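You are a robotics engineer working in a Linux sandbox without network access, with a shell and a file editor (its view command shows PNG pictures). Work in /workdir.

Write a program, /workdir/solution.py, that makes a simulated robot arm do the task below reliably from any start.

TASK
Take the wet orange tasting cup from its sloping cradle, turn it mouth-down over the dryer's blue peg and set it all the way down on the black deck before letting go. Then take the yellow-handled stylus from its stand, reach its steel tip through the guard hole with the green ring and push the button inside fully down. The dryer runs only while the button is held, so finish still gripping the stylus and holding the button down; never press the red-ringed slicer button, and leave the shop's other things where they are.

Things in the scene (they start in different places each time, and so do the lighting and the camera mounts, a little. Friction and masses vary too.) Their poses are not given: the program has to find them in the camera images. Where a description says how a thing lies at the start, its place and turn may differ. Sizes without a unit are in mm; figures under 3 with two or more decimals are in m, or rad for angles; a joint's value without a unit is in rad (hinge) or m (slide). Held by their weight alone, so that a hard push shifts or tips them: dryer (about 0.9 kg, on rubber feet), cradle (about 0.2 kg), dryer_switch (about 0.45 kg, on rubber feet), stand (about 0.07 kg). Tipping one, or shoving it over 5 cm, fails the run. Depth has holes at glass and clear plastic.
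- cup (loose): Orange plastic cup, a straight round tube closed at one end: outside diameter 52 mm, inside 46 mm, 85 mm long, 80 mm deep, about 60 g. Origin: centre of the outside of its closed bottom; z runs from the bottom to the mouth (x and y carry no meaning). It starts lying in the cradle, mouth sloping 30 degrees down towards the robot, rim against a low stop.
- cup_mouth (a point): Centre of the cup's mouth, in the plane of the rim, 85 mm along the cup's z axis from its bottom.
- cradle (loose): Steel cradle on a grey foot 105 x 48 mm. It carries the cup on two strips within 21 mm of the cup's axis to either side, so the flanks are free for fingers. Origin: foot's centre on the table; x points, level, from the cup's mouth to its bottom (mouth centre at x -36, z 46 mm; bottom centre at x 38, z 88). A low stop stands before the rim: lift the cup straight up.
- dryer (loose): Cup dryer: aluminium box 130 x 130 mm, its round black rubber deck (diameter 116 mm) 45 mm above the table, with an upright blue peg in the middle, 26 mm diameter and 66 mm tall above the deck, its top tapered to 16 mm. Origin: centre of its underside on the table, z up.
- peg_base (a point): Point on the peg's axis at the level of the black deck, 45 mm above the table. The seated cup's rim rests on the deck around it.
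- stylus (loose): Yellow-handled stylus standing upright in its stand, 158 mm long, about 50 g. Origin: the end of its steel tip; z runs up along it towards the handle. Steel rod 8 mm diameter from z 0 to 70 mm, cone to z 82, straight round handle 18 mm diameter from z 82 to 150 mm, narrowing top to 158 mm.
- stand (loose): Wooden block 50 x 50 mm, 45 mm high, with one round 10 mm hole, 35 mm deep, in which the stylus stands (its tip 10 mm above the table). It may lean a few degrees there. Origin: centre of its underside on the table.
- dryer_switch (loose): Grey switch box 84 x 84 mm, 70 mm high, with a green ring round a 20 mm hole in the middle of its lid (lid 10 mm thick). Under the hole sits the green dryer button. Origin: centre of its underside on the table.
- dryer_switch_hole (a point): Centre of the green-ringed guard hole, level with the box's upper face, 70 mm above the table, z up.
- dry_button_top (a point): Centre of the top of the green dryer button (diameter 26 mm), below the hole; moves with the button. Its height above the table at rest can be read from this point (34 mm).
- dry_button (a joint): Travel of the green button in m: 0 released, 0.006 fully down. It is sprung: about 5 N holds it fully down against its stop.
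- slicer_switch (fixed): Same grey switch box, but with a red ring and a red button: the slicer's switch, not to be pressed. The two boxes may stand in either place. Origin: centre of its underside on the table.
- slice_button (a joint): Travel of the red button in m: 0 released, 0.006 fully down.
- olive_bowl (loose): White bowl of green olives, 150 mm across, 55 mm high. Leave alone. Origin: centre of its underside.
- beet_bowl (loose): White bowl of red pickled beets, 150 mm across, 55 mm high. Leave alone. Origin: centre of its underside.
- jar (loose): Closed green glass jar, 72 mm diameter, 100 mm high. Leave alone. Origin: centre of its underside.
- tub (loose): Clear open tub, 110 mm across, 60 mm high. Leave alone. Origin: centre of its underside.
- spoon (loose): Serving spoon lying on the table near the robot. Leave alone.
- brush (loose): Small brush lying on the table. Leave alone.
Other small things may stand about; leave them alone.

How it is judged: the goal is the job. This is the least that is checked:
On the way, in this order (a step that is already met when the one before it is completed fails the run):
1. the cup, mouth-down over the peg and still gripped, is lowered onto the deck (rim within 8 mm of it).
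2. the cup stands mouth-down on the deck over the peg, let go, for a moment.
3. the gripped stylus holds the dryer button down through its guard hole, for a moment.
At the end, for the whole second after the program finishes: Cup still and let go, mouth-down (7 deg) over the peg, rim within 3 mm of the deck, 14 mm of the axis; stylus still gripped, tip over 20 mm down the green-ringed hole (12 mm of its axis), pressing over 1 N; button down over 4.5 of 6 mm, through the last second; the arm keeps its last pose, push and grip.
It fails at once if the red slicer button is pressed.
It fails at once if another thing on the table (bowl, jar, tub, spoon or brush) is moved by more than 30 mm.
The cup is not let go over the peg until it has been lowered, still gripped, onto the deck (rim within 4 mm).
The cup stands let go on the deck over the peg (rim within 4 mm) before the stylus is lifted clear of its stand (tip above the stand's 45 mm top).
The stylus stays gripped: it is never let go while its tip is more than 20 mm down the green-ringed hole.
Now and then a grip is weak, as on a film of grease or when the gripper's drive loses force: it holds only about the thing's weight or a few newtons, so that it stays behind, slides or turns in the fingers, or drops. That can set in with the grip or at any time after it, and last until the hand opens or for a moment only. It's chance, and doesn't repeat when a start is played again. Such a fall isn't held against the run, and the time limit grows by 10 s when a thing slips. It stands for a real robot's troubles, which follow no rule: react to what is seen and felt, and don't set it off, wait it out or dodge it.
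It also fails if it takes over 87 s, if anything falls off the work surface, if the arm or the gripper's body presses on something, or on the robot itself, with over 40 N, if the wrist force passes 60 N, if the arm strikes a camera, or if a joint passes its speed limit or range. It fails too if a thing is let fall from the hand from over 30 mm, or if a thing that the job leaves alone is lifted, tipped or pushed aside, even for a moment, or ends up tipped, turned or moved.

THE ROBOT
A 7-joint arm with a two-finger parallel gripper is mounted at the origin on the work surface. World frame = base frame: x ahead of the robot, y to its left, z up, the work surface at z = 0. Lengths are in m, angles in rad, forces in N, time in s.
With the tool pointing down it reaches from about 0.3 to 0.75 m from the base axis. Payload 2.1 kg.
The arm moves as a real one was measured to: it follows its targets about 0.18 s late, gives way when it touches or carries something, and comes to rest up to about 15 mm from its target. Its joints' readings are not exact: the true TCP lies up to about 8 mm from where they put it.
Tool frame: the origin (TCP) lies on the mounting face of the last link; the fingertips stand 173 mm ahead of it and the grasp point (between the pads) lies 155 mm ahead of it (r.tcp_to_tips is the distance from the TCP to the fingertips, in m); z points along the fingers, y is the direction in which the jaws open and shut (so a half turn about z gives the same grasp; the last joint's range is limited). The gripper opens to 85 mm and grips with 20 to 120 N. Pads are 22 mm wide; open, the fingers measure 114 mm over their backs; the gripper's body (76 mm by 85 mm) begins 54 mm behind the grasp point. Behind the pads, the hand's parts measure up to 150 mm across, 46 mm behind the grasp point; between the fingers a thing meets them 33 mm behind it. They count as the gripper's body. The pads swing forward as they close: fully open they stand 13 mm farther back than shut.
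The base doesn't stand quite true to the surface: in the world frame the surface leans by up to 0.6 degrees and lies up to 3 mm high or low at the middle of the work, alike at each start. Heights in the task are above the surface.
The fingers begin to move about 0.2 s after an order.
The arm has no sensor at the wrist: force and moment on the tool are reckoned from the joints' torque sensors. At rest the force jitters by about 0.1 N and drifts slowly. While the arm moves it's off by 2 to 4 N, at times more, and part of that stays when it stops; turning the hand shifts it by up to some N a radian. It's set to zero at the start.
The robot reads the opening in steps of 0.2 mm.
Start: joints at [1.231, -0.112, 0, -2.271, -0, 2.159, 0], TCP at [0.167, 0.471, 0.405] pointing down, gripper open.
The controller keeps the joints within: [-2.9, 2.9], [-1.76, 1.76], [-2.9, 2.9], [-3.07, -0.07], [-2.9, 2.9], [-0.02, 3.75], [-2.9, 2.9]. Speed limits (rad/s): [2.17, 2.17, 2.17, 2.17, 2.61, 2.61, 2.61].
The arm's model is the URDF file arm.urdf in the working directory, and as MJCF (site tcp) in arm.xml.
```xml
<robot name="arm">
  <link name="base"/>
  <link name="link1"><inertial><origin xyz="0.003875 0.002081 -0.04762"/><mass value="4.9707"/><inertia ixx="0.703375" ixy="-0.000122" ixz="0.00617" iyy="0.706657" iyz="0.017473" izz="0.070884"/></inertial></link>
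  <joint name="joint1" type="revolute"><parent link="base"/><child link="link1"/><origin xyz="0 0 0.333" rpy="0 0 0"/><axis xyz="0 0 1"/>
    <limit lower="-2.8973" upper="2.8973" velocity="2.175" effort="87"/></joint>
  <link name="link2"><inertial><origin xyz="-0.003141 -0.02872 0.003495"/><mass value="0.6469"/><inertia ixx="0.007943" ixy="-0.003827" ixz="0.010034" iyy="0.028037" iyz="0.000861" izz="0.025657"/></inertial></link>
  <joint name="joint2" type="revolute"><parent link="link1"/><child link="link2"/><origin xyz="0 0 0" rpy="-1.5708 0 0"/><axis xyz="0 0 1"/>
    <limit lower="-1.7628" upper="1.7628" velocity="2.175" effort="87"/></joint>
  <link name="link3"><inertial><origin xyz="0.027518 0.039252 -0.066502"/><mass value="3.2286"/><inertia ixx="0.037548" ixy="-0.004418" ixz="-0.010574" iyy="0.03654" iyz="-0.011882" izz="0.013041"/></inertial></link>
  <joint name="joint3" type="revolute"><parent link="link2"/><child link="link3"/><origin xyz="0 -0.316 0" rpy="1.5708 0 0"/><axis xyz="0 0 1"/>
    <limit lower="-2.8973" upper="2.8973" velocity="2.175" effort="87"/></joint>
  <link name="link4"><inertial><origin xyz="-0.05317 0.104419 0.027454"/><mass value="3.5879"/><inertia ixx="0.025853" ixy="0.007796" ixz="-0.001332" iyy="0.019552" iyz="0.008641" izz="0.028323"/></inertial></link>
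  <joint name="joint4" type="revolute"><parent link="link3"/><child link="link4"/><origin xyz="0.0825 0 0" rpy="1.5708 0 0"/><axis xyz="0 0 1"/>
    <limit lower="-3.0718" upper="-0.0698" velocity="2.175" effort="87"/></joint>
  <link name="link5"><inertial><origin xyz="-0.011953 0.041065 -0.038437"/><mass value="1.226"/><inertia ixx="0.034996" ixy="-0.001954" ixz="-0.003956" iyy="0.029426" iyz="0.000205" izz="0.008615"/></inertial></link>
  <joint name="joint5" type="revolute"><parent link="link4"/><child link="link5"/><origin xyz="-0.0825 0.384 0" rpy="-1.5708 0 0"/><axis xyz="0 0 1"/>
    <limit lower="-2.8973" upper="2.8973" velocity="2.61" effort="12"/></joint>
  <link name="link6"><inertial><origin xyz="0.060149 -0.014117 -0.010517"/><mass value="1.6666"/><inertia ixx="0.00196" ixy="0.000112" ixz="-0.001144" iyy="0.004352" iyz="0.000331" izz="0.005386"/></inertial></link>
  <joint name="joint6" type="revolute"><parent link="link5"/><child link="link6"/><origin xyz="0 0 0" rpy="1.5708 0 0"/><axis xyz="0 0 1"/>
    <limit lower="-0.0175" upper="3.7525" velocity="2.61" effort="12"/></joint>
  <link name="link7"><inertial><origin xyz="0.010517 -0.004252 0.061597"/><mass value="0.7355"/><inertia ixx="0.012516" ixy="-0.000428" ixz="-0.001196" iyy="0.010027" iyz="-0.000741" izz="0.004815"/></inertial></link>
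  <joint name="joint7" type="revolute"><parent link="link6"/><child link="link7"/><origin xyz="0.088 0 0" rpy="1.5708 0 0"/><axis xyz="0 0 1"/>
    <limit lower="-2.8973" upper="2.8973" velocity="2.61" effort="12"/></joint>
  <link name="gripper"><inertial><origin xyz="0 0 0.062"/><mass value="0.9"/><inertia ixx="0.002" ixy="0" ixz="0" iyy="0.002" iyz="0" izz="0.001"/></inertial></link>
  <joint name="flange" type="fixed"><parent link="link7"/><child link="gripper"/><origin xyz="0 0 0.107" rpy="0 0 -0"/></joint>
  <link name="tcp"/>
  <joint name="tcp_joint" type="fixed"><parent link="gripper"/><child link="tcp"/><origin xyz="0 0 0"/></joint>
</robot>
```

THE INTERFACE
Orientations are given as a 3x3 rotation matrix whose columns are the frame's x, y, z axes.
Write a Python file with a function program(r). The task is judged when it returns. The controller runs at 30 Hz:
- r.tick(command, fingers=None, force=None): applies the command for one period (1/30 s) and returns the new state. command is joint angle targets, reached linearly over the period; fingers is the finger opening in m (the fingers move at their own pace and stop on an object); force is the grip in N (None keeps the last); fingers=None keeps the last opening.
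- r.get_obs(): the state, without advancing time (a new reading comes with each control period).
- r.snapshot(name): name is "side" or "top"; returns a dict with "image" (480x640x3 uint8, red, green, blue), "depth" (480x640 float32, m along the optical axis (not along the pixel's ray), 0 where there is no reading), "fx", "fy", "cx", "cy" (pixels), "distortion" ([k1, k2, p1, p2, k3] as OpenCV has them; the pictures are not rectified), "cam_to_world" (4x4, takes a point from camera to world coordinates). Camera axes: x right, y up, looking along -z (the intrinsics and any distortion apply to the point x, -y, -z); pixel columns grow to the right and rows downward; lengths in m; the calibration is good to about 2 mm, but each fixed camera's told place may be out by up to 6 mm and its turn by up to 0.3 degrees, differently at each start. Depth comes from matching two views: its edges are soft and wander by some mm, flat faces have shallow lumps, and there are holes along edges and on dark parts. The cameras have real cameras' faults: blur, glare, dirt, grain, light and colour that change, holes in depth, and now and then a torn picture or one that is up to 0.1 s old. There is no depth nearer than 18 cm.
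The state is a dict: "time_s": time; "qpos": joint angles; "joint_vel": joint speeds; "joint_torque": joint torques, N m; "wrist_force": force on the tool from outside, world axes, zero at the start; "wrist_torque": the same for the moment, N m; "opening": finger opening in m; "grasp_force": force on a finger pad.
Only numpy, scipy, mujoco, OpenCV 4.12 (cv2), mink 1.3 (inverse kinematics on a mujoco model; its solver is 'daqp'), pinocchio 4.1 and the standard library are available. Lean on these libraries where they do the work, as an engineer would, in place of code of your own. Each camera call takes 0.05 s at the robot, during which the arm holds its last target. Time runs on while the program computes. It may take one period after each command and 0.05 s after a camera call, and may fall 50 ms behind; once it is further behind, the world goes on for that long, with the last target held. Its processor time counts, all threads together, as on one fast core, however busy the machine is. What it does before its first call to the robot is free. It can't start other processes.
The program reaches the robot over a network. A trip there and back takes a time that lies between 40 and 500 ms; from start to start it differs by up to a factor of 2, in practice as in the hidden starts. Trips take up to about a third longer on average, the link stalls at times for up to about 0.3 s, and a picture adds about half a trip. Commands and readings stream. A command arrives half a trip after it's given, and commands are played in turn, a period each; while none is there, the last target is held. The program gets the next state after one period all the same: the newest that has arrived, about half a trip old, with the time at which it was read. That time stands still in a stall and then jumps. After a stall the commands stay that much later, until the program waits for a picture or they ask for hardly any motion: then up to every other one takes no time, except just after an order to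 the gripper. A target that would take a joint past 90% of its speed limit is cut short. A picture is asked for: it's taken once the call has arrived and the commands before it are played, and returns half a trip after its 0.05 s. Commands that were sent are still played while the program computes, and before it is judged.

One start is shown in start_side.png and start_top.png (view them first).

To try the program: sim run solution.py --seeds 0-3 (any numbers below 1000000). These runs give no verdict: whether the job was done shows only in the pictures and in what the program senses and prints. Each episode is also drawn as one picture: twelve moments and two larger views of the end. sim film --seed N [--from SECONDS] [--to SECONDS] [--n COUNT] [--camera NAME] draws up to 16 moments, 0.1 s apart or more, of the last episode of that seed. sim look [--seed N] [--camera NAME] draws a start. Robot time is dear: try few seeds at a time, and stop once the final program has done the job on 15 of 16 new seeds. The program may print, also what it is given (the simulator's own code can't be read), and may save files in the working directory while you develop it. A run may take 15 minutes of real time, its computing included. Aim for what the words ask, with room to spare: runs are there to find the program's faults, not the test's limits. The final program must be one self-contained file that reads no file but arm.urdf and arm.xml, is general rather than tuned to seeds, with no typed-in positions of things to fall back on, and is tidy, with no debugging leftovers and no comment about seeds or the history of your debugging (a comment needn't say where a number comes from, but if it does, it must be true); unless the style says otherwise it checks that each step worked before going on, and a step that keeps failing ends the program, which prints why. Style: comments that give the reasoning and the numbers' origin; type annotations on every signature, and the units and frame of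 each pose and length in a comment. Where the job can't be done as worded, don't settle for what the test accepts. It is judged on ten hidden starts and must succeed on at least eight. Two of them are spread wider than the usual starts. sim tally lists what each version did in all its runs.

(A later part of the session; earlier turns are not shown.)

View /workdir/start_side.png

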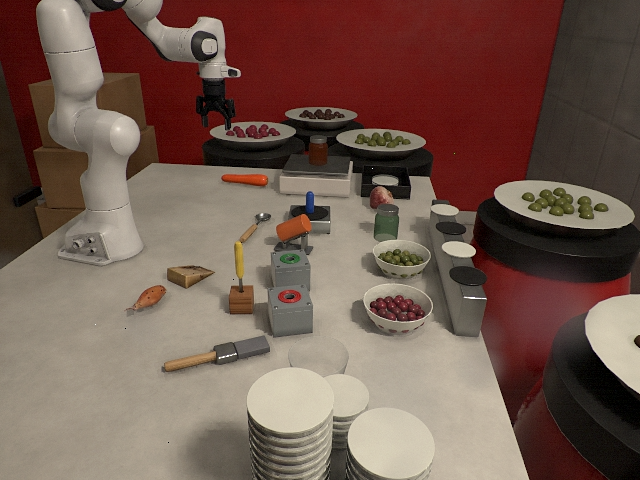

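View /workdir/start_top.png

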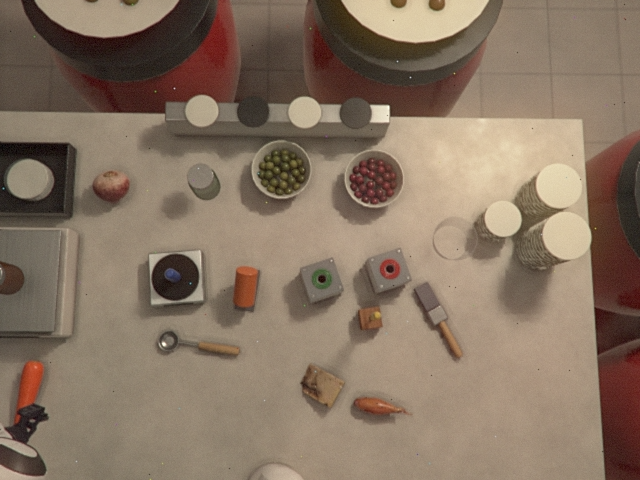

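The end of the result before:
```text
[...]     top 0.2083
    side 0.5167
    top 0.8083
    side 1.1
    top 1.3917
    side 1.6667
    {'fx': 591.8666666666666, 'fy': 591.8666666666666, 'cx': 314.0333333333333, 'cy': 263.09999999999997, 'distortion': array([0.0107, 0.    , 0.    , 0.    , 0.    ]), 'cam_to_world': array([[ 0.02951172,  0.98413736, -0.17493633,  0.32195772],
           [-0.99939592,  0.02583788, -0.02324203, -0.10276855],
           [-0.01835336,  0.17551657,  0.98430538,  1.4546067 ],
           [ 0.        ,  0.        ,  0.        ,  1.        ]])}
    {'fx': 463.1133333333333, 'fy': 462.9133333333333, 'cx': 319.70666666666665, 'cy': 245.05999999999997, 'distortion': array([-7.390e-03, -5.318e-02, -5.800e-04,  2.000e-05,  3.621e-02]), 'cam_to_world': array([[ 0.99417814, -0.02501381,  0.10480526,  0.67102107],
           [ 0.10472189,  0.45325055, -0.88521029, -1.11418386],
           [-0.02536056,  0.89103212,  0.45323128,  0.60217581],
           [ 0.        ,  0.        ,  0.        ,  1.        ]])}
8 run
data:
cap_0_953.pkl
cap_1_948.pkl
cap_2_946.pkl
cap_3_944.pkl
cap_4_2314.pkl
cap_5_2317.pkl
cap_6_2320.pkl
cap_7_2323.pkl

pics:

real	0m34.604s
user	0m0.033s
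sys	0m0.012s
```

```bash
cd /workdir; cat > dev/v1.py <<'E'
import numpy as np, pickle, glob, cv2
C={}
for f in glob.glob('data/cap_*'):
    d=pickle.load(open(f,'rb')); C[round(d['top'][0]['cam_to_world'][0,3],5)]=(f,d)
keys=[0.33774,0.33709,0.33491,0.36382,0.35379,0.34094,0.33274,0.32196]
import os
for i,k in enumerate(keys): os.rename(C[k][0],f'data/s{i}.pkl')
D=[C[k][1] for k in keys]
for n in ('top','side'):
    ims=[d[n][0]['image'][...,::-1] for d in D]
    cv2.imwrite(f'pics/{n}_all.png',np.vstack([np.hstack(ims[i:i+3] if i<6 else ims[6:]+[ims[0]*0]) for i in (0,3,6)]))
E
python dev/v1.py
```

View /workdir/pics/top_all.png

View /workdir/pics/side_all.png

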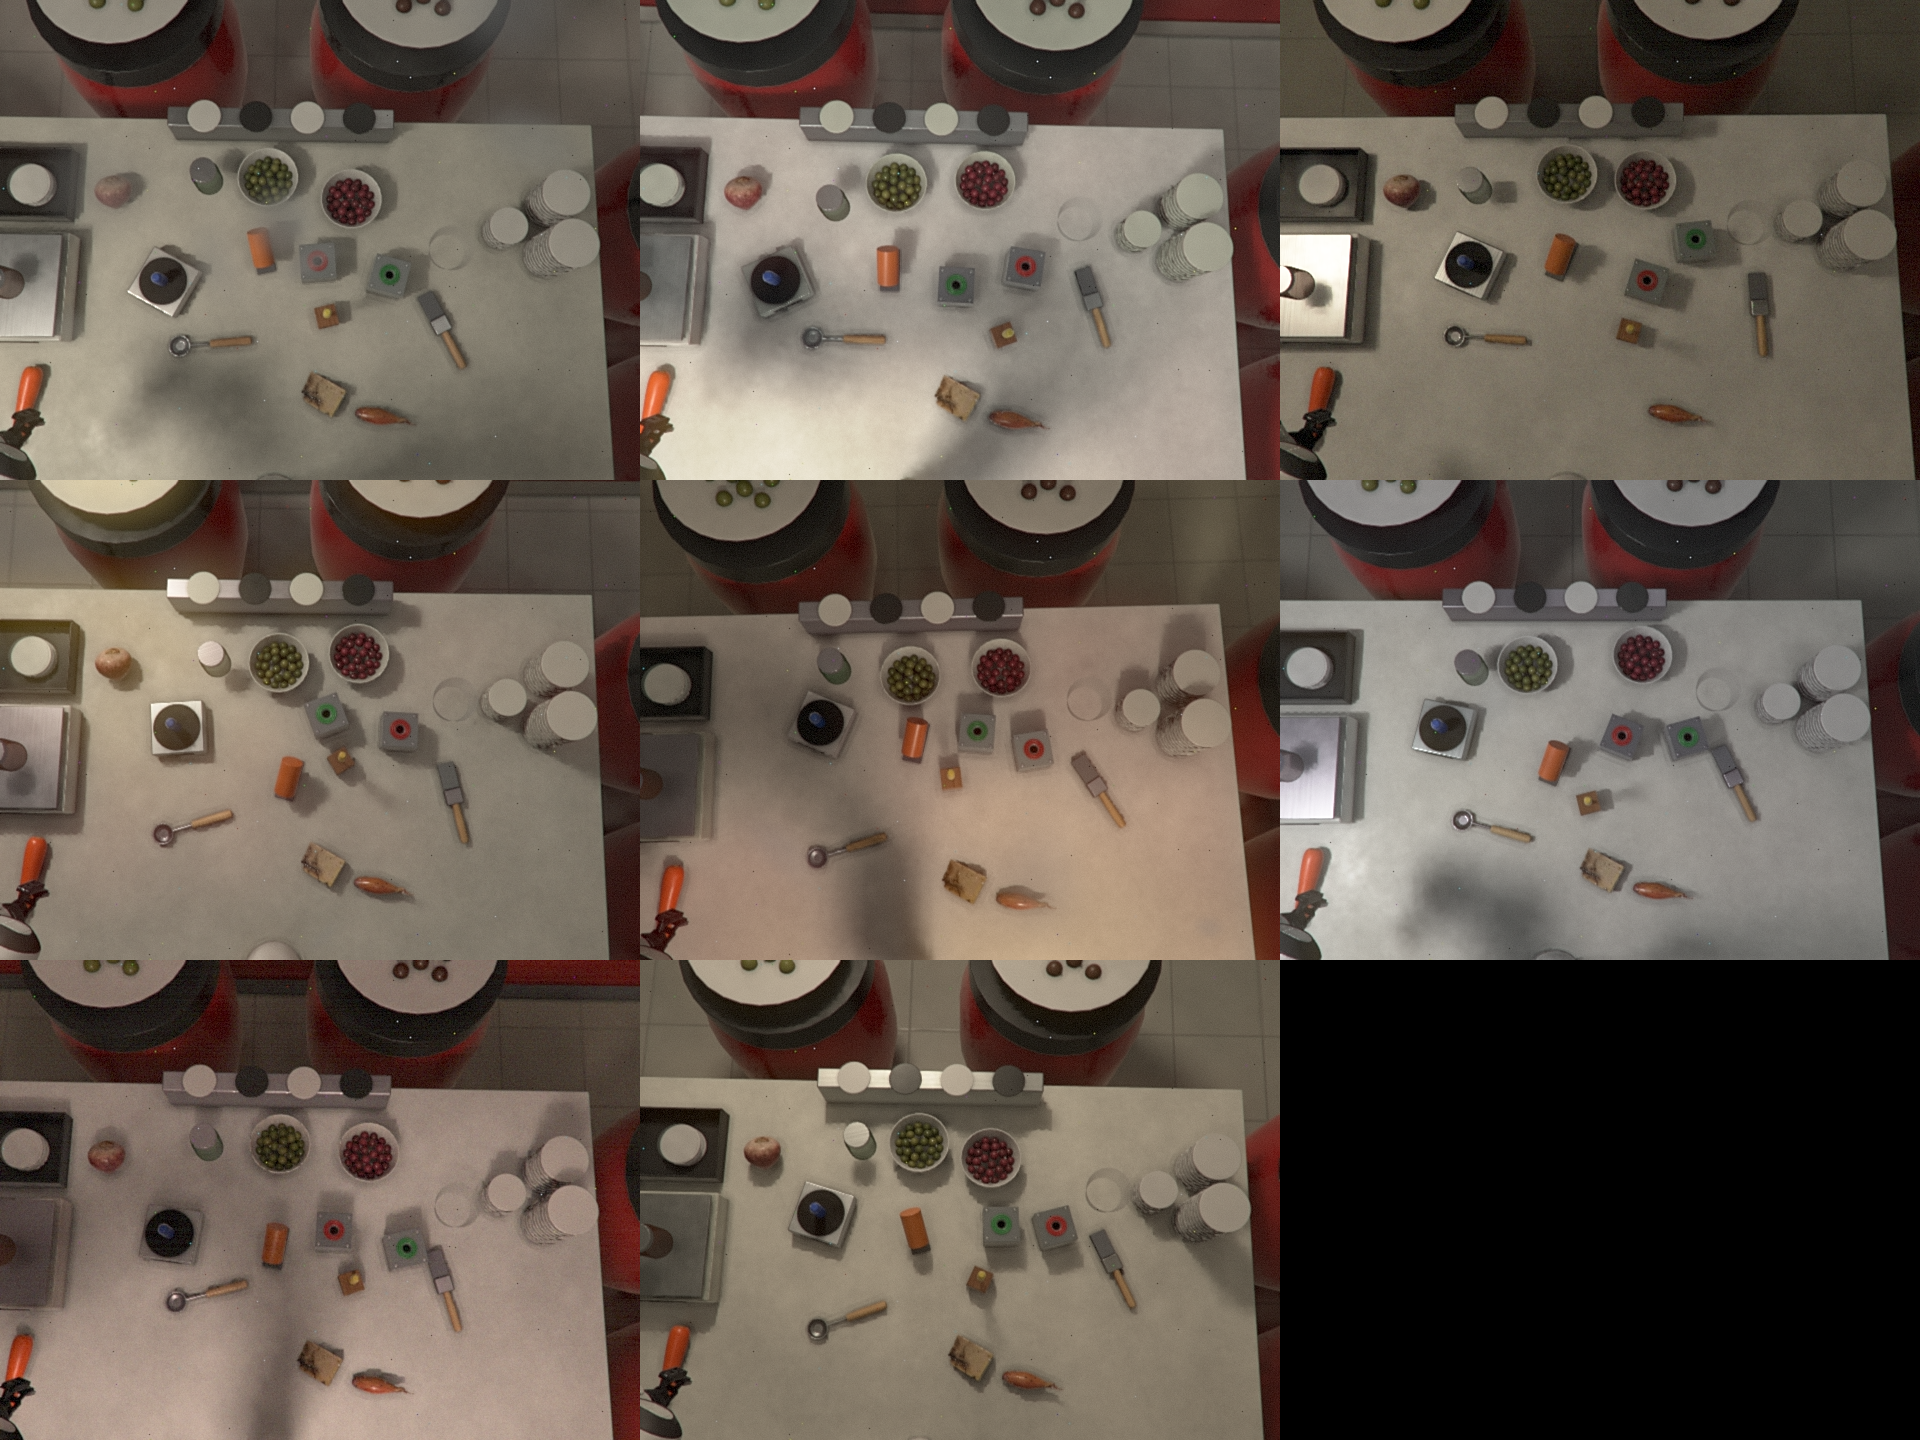

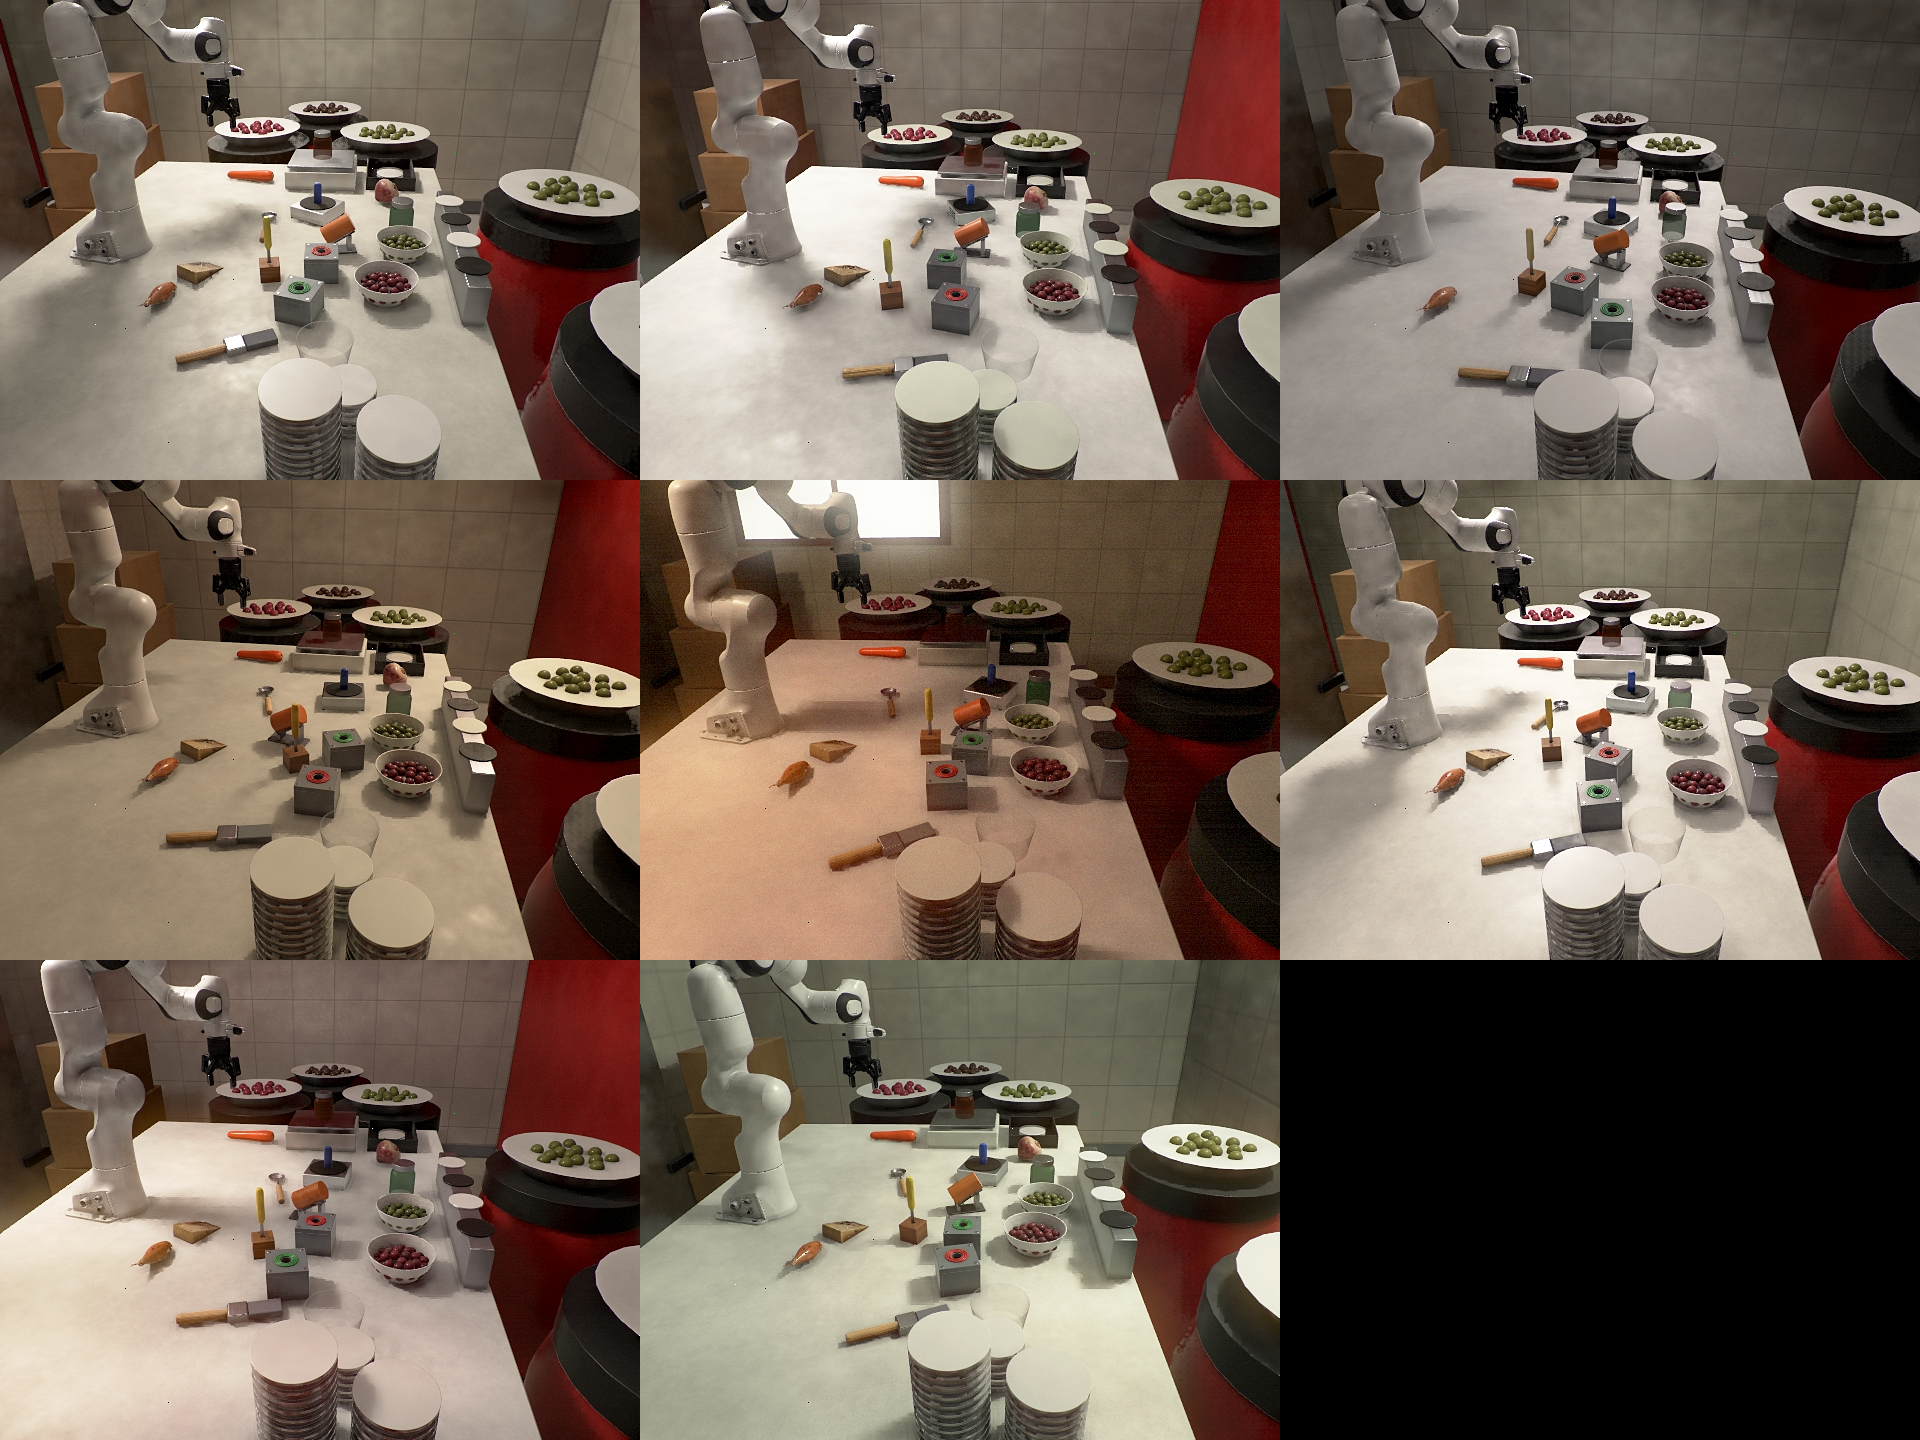

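```bash
cd /workdir; cat > dev/v2.py <<'E'
import numpy as np, pickle, glob, cv2
def cloud(s):
    v,u=np.mgrid[:480,:640]
    K=np.array([[s['fx'],0,s['cx']],[0,s['fy'],s['cy']],[0,0,1]])
    n=cv2.undistortPoints(np.stack([u,v],-1).reshape(-1,1,2).astype(float),K,s['distortion']).reshape(480,640,2)
    d=s['depth']; P=np.stack([n[...,0]*d,-n[...,1]*d,-d],-1)
    T=s['cam_to_world']; return P@T[:3,:3].T+T[:3,3]
rows=[]
for i in (0,3,4):
    d=pickle.load(open(f'data/s{i}.pkl','rb'))
    row=[]
    for n,(x0,y0,w,h) in (('top',(120,180,320,180)),('side',(210,170,213,160))):
        s=d[n][0]; P=cloud(s)
        z=cv2.applyColorMap(np.clip((P[...,2]+.02)/.2*255,0,255).astype(np.uint8),cv2.COLORMAP_TURBO); z[s['depth']==0]=0
        a=[cv2.resize(im[y0:y0+h,x0:x0+w],(int(w*480/h),480),interpolation=cv2.INTER_CUBIC) for im in (s['image'][...,::-1],z)]
        row.append(np.vstack(a))
        m=(s['depth']>0)&(abs(P[...,2])<.015)&(P[...,0]>.2)&(P[...,0]<.75)&(abs(P[...,1])<.45)
        Q=P[m]; A=np.c_[Q[:,0]-.5,Q[:,1],np.ones(len(Q))]; c=np.linalg.lstsq(A,Q[:,2])[0]; print(i,n,c,np.std(A@c-Q[:,2]), 'temporal',np.median(abs(d[n][1]['depth']-s['depth'])[m]))
    cv2.imwrite(f'pics/z{i}.png',np.hstack(row))
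for i in range(8):
    d=pickle.load(open(f'data/s{i}.pkl','rb'))
    for n in d:
      for s in d[n][:2]:
        P=cloud(s)
        m=(s['depth']>0)&(abs(P[...,2])<.02)&(P[...,0]>.2)&(P[...,0]<.75)&(abs(P[...,1])<.45)
        Q=P[m]; A=np.c_[Q[:,0]-.5,Q[:,1],np.ones(len(Q))]
        k=np.ones(len(Q),bool)
        for _ in range(4):
            c=np.linalg.lstsq(A[k],Q[k,2])[0]; k=abs(A@c-Q[:,2])<.005
        print(i,n,np.round(c*1000,1),np.std((A@c-Q[:,2])[k]).round(4))
E
python dev/v2.py
```

View /workdir/pics/z0.png

View /workdir/pics/z3.png

View /workdir/pics/z4.png

```text
0 top [-0.00196213  0.0084511   0.00496051] 0.003743259280300622 temporal 0.0032045841
0 side [-0.00379433  0.00995904  0.00342268] 0.0035475964589233512 temporal 0.0028378963
3 top [-0.00108191  0.00352934  0.00961967] 0.003099600250218217 temporal 0.003123641
3 side [ 0.00243172  0.00249808 -0.0027051 ] 0.004906412268229978 temporal 0.0028436184
4 top [-0.00071348  0.01013098  0.00023824] 0.004237518268913052 temporal 0.0032662153
4 side [0.0004606  0.01002048 0.00261646] 0.0033213727725322265 temporal 0.0027620196
0 top [-2.   9.2  5. ] 0.0026
0 top [-2.2 10.   5.1] 0.0026
0 side [-4.1 11.7  2.8] 0.0019
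0 side [-4.6 12.2  2.9] 0.002
1 top [ 0.3 13.6 -1.6] 0.0025
1 top [-1.6 14.2 -1.7] 0.0025
1 side [-2.5  9.8  3.1] 0.002
1 side [-3.2  9.6  3.2] 0.002
2 top [ 0.6 10.7  2.4] 0.0025
2 top [-0.1 11.   2.3] 0.0026
2 side [ 5.7 10.6  3.8] 0.002
2 side [ 4.7 11.   3.9] 0.002
3 top [-1.5  5.1 10.5] 0.0026
3 top [-1.9  5.6 10.7] 0.0026
3 side [ 0.6  4.7 -4.1] 0.002
3 side [ 0.2  5.1 -4. ] 0.0019
4 top [-0.9 11.  -0.1] 0.0026
4 top [-0.8 10.7 -0.1] 0.0025
4 side [-1.7 10.7  1.9] 0.002
4 side [-1.4 11.1  2. ] 0.0019
5 top [-2.  10.2  0.3] 0.0026
5 top [-1.9  9.8  0.4] 0.0026
5 side [ 1.4 11.2  8.6] 0.002
5 side [ 1.7 11.   8.5] 0.002
6 top [2.5 6.8 6.5] 0.0025
6 top [2.1 6.6 6.4] 0.0025
6 side [2.4 7.5 3.1] 0.002
6 side [2.6 8.1 3.1] 0.0019
7 top [3.2 8.8 4.2] 0.0025
7 top [3.1 9.3 4.2] 0.0025
7 side [ 0.9 10.1  3.7] 0.0019
7 side [0.7 9.  3.7] 0.002
```

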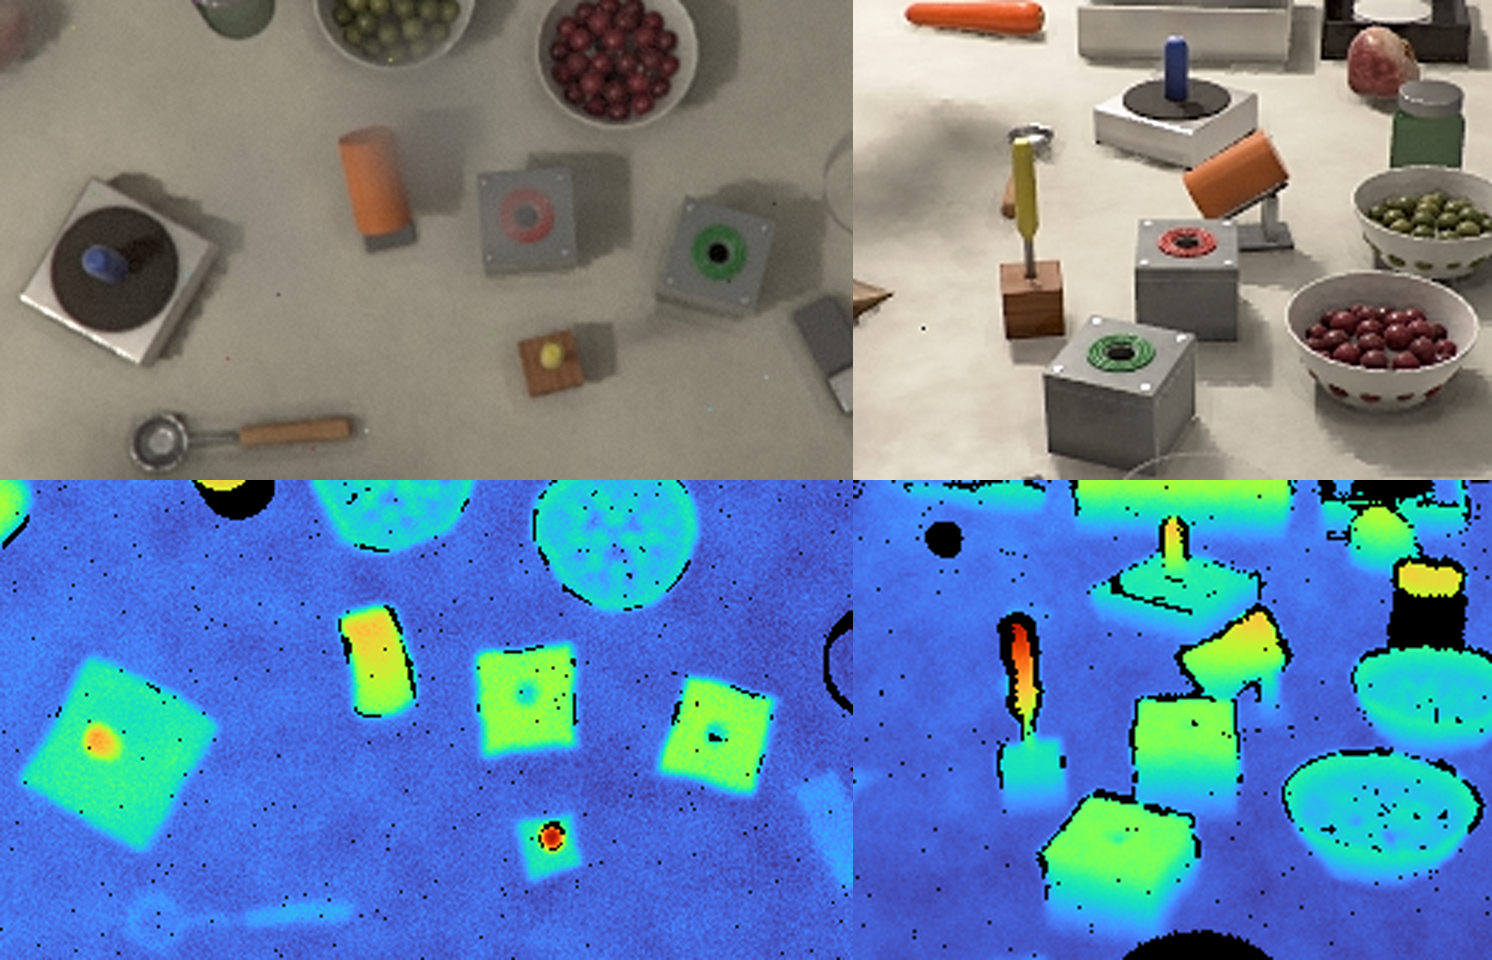

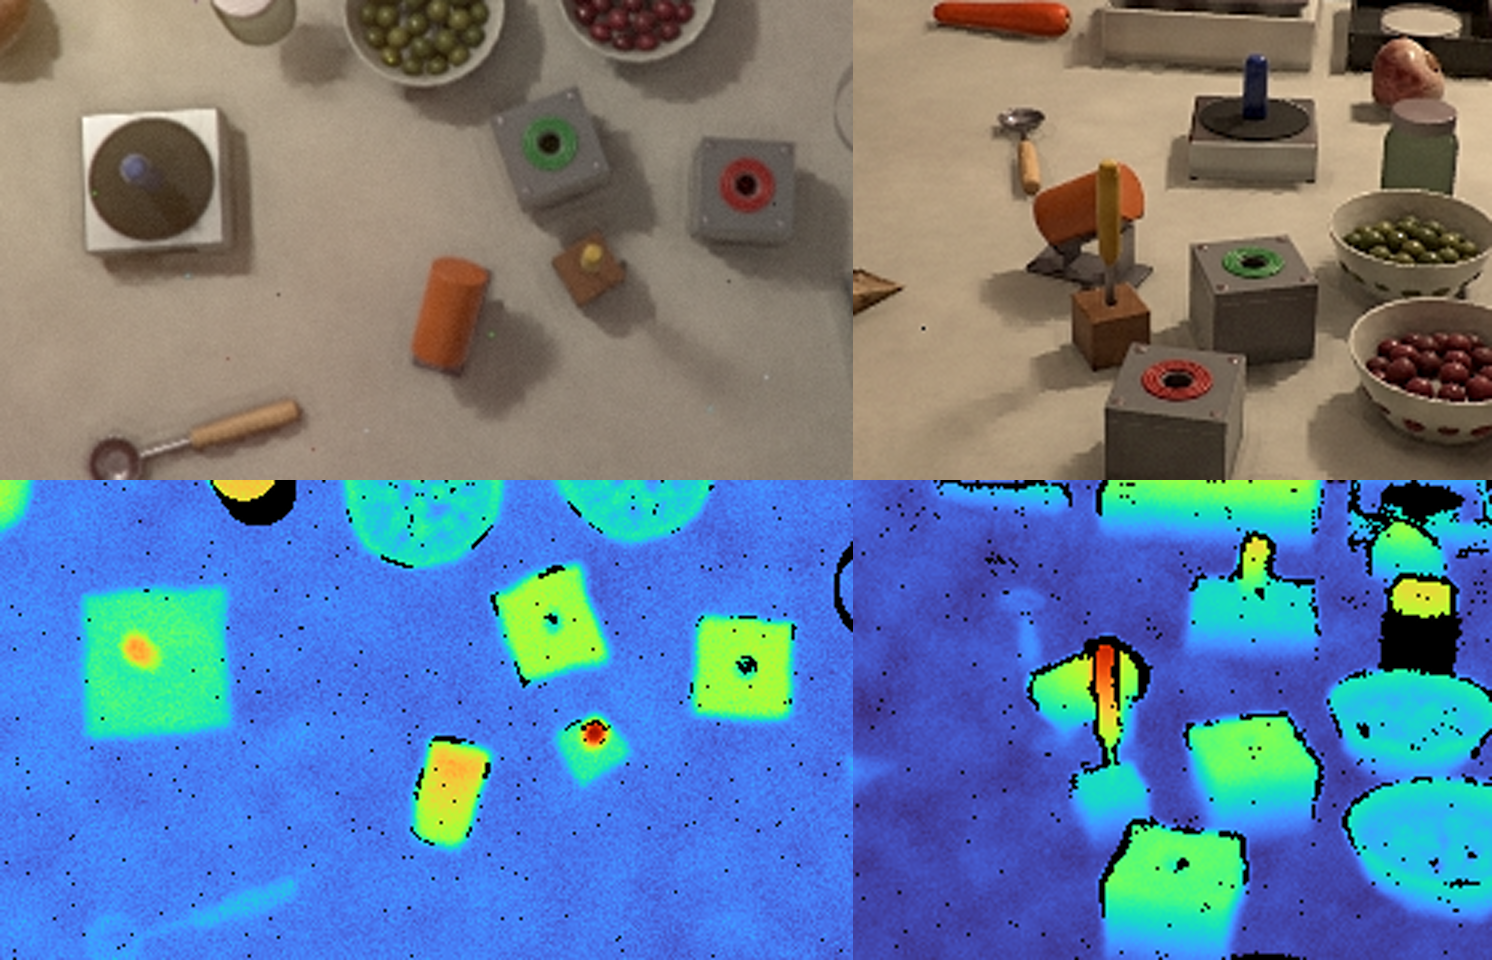

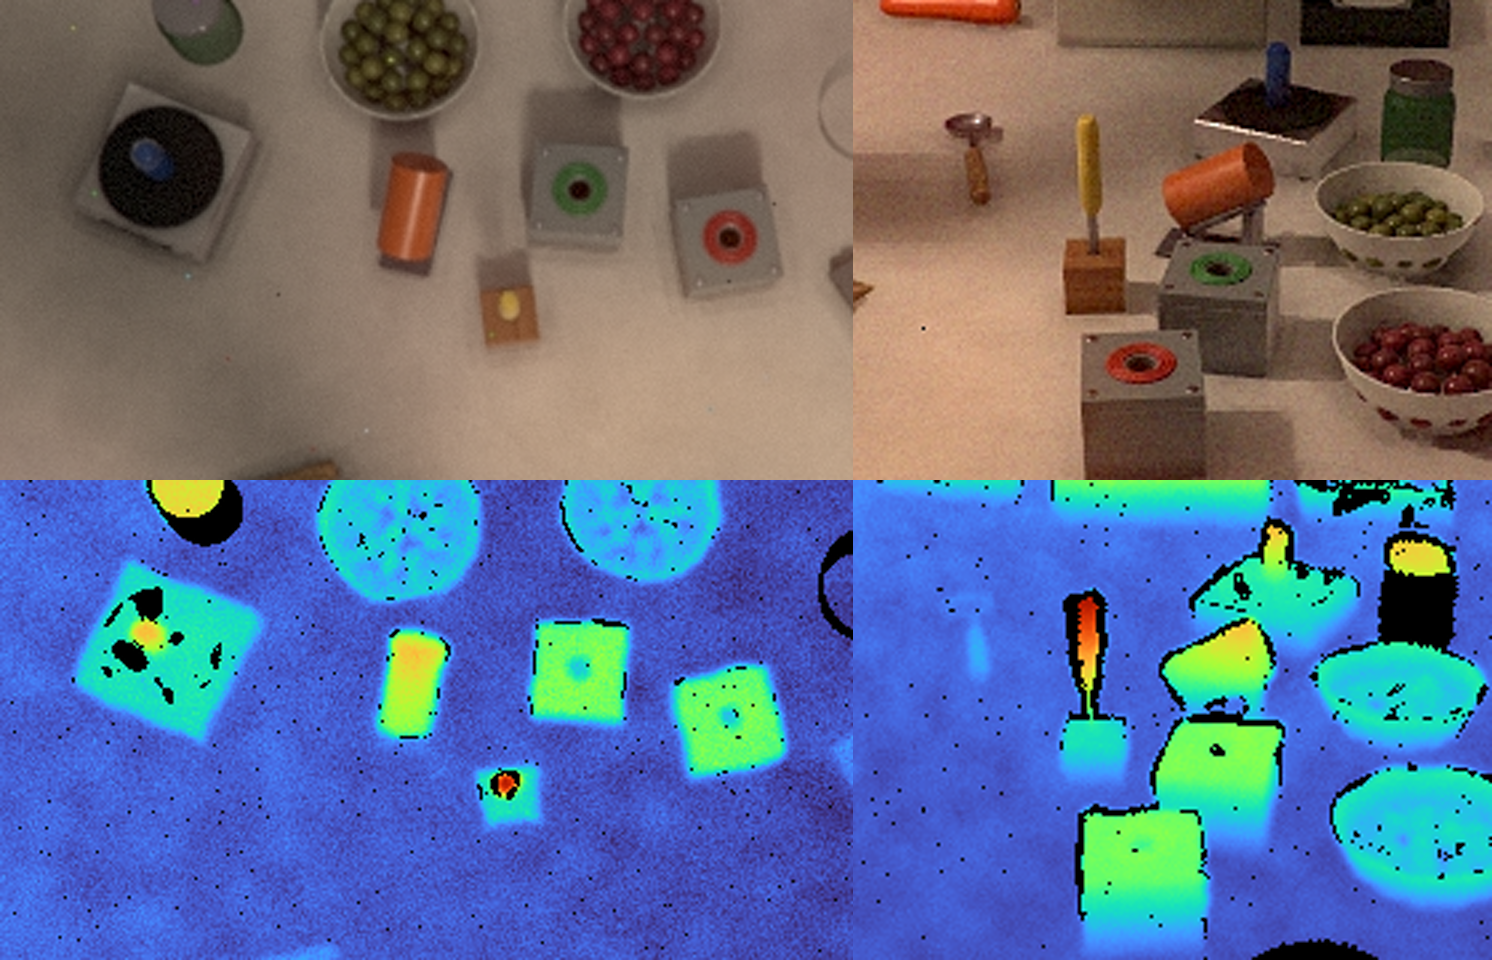

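```bash
cd /workdir; cat > dev/ex1.py <<'E'
import numpy as np, pickle, os, mujoco, mink
from scipy.spatial.transform import Rotation as Rot, Slerp
M=mujoco.MjModel.from_xml_path('arm.xml'); cfg=mink.Configuration(M)
task=mink.FrameTask('tcp','site',1.,.5,lm_damping=1e-3); post=mink.PostureTask(M,1e-2); lim=[mink.ConfigurationLimit(M)]
def fk(q):
    cfg.update(q); T=cfg.get_transform_frame_to_world('tcp','site').as_matrix(); return T[:3,3]+.155*T[:3,2],T[:3,:3]
def ik(p,R,q):
    cfg.update(q); task.set_target(mink.SE3.from_rotation_and_translation(mink.SO3.from_matrix(R),p-.155*R[:,2]))
    for i in range(3):
        t=cfg.q.copy(); t[2]*=.9; post.set_target(t)
        cfg.integrate_inplace(mink.solve_ik(cfg,[task,post],1.,'daqp',limits=lim),1.)
    return cfg.q.copy()
def ori(yaw,tilt): return Rot.from_euler('ZY',[yaw,-tilt],degrees=True).as_matrix()@np.diag([1,-1,-1.])
def program(r):
    q=r.get_obs()['qpos'].copy(); log=[]; snaps=[]
    def tick(f=None):
        o=r.tick(q,f); log.append((q.copy(),o))
    def go(p,R,T,hold=1.,f=None):
        nonlocal q
        p0,R0=fk(q); S=Slerp([0,1],Rot.from_matrix([R0,R])); n=int(T*30)
        for i in range(1,n+1):
            s=i/n; s=s**3*(10-15*s+6*s*s); q=ik(p0+(np.array(p)-p0)*s,S(s).as_matrix(),q); tick(f)
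        for i in range(int(hold*30)): tick(f)
    def snap(): snaps.append((len(log),r.get_obs(),r.snapshot('top'),r.snapshot('side')))
    snap()
    go([.42,.18,.22],ori(20,0),2.5,f=0.); snap()
    go([.45,.15,.2],ori(20,45),2.); snap()
    go([.45,.15,.2],ori(20,45),.2,f=.085); snap()
    go([.5,.25,.2],ori(27,60),2.,f=0); snap()
    go([.5,-.15,.24],ori(-15,45),2.5); snap()
    go([.5,-.15,.24],ori(0,0),2.); snap()
    go([.5,-.15,.24],ori(0,0),.2,f=.085); snap()
    for d in np.eye(3):
        for a in (.003,.006,.02,.017,0): go(np.array([.5,-.15,.24])+a*d,ori(0,0),.5,.8)
    go([.5,-.15,.32],ori(0,0),1.5); go([.5,-.15,.24],ori(0,0),5)
    go([.5,.05,.2],ori(0,-15),2.); snap()
    pickle.dump((log,snaps),open(f'/workdir/data/ex1_{snaps[0][2]["cam_to_world"][0,3]:.5f}.pkl','wb'))
E
time sim run dev/ex1.py --seeds 0-1; ls data pics
```

```text
seed 0: ran (56.68 s)
  peaks (forces smoothed over 0.04 s; joint_speed as a share of its limit): {'wrist_N': 0.77, 'joint_speed': 0.61}
seed 1: ran (55.89 s)
  peaks (forces smoothed over 0.04 s; joint_speed as a share of its limit): {'wrist_N': 0.94, 'joint_speed': 0.61}
seed 0 drawn, picture: /workdir/pics/film_10_0.png
seed 1 drawn, picture: /workdir/pics/film_10_1.png
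2 run
data:
ex1_0.33709.pkl
ex1_0.33774.pkl
s0.pkl
s1.pkl
s2.pkl
s3.pkl
s4.pkl
s5.pkl
s6.pkl
s7.pkl

pics:
film_10_0.png
film_10_1.png
side_all.png
top_all.png
z0.png
z3.png
z4.png

real	1m43.347s
user	0m0.050s
sys	0m0.004s
```

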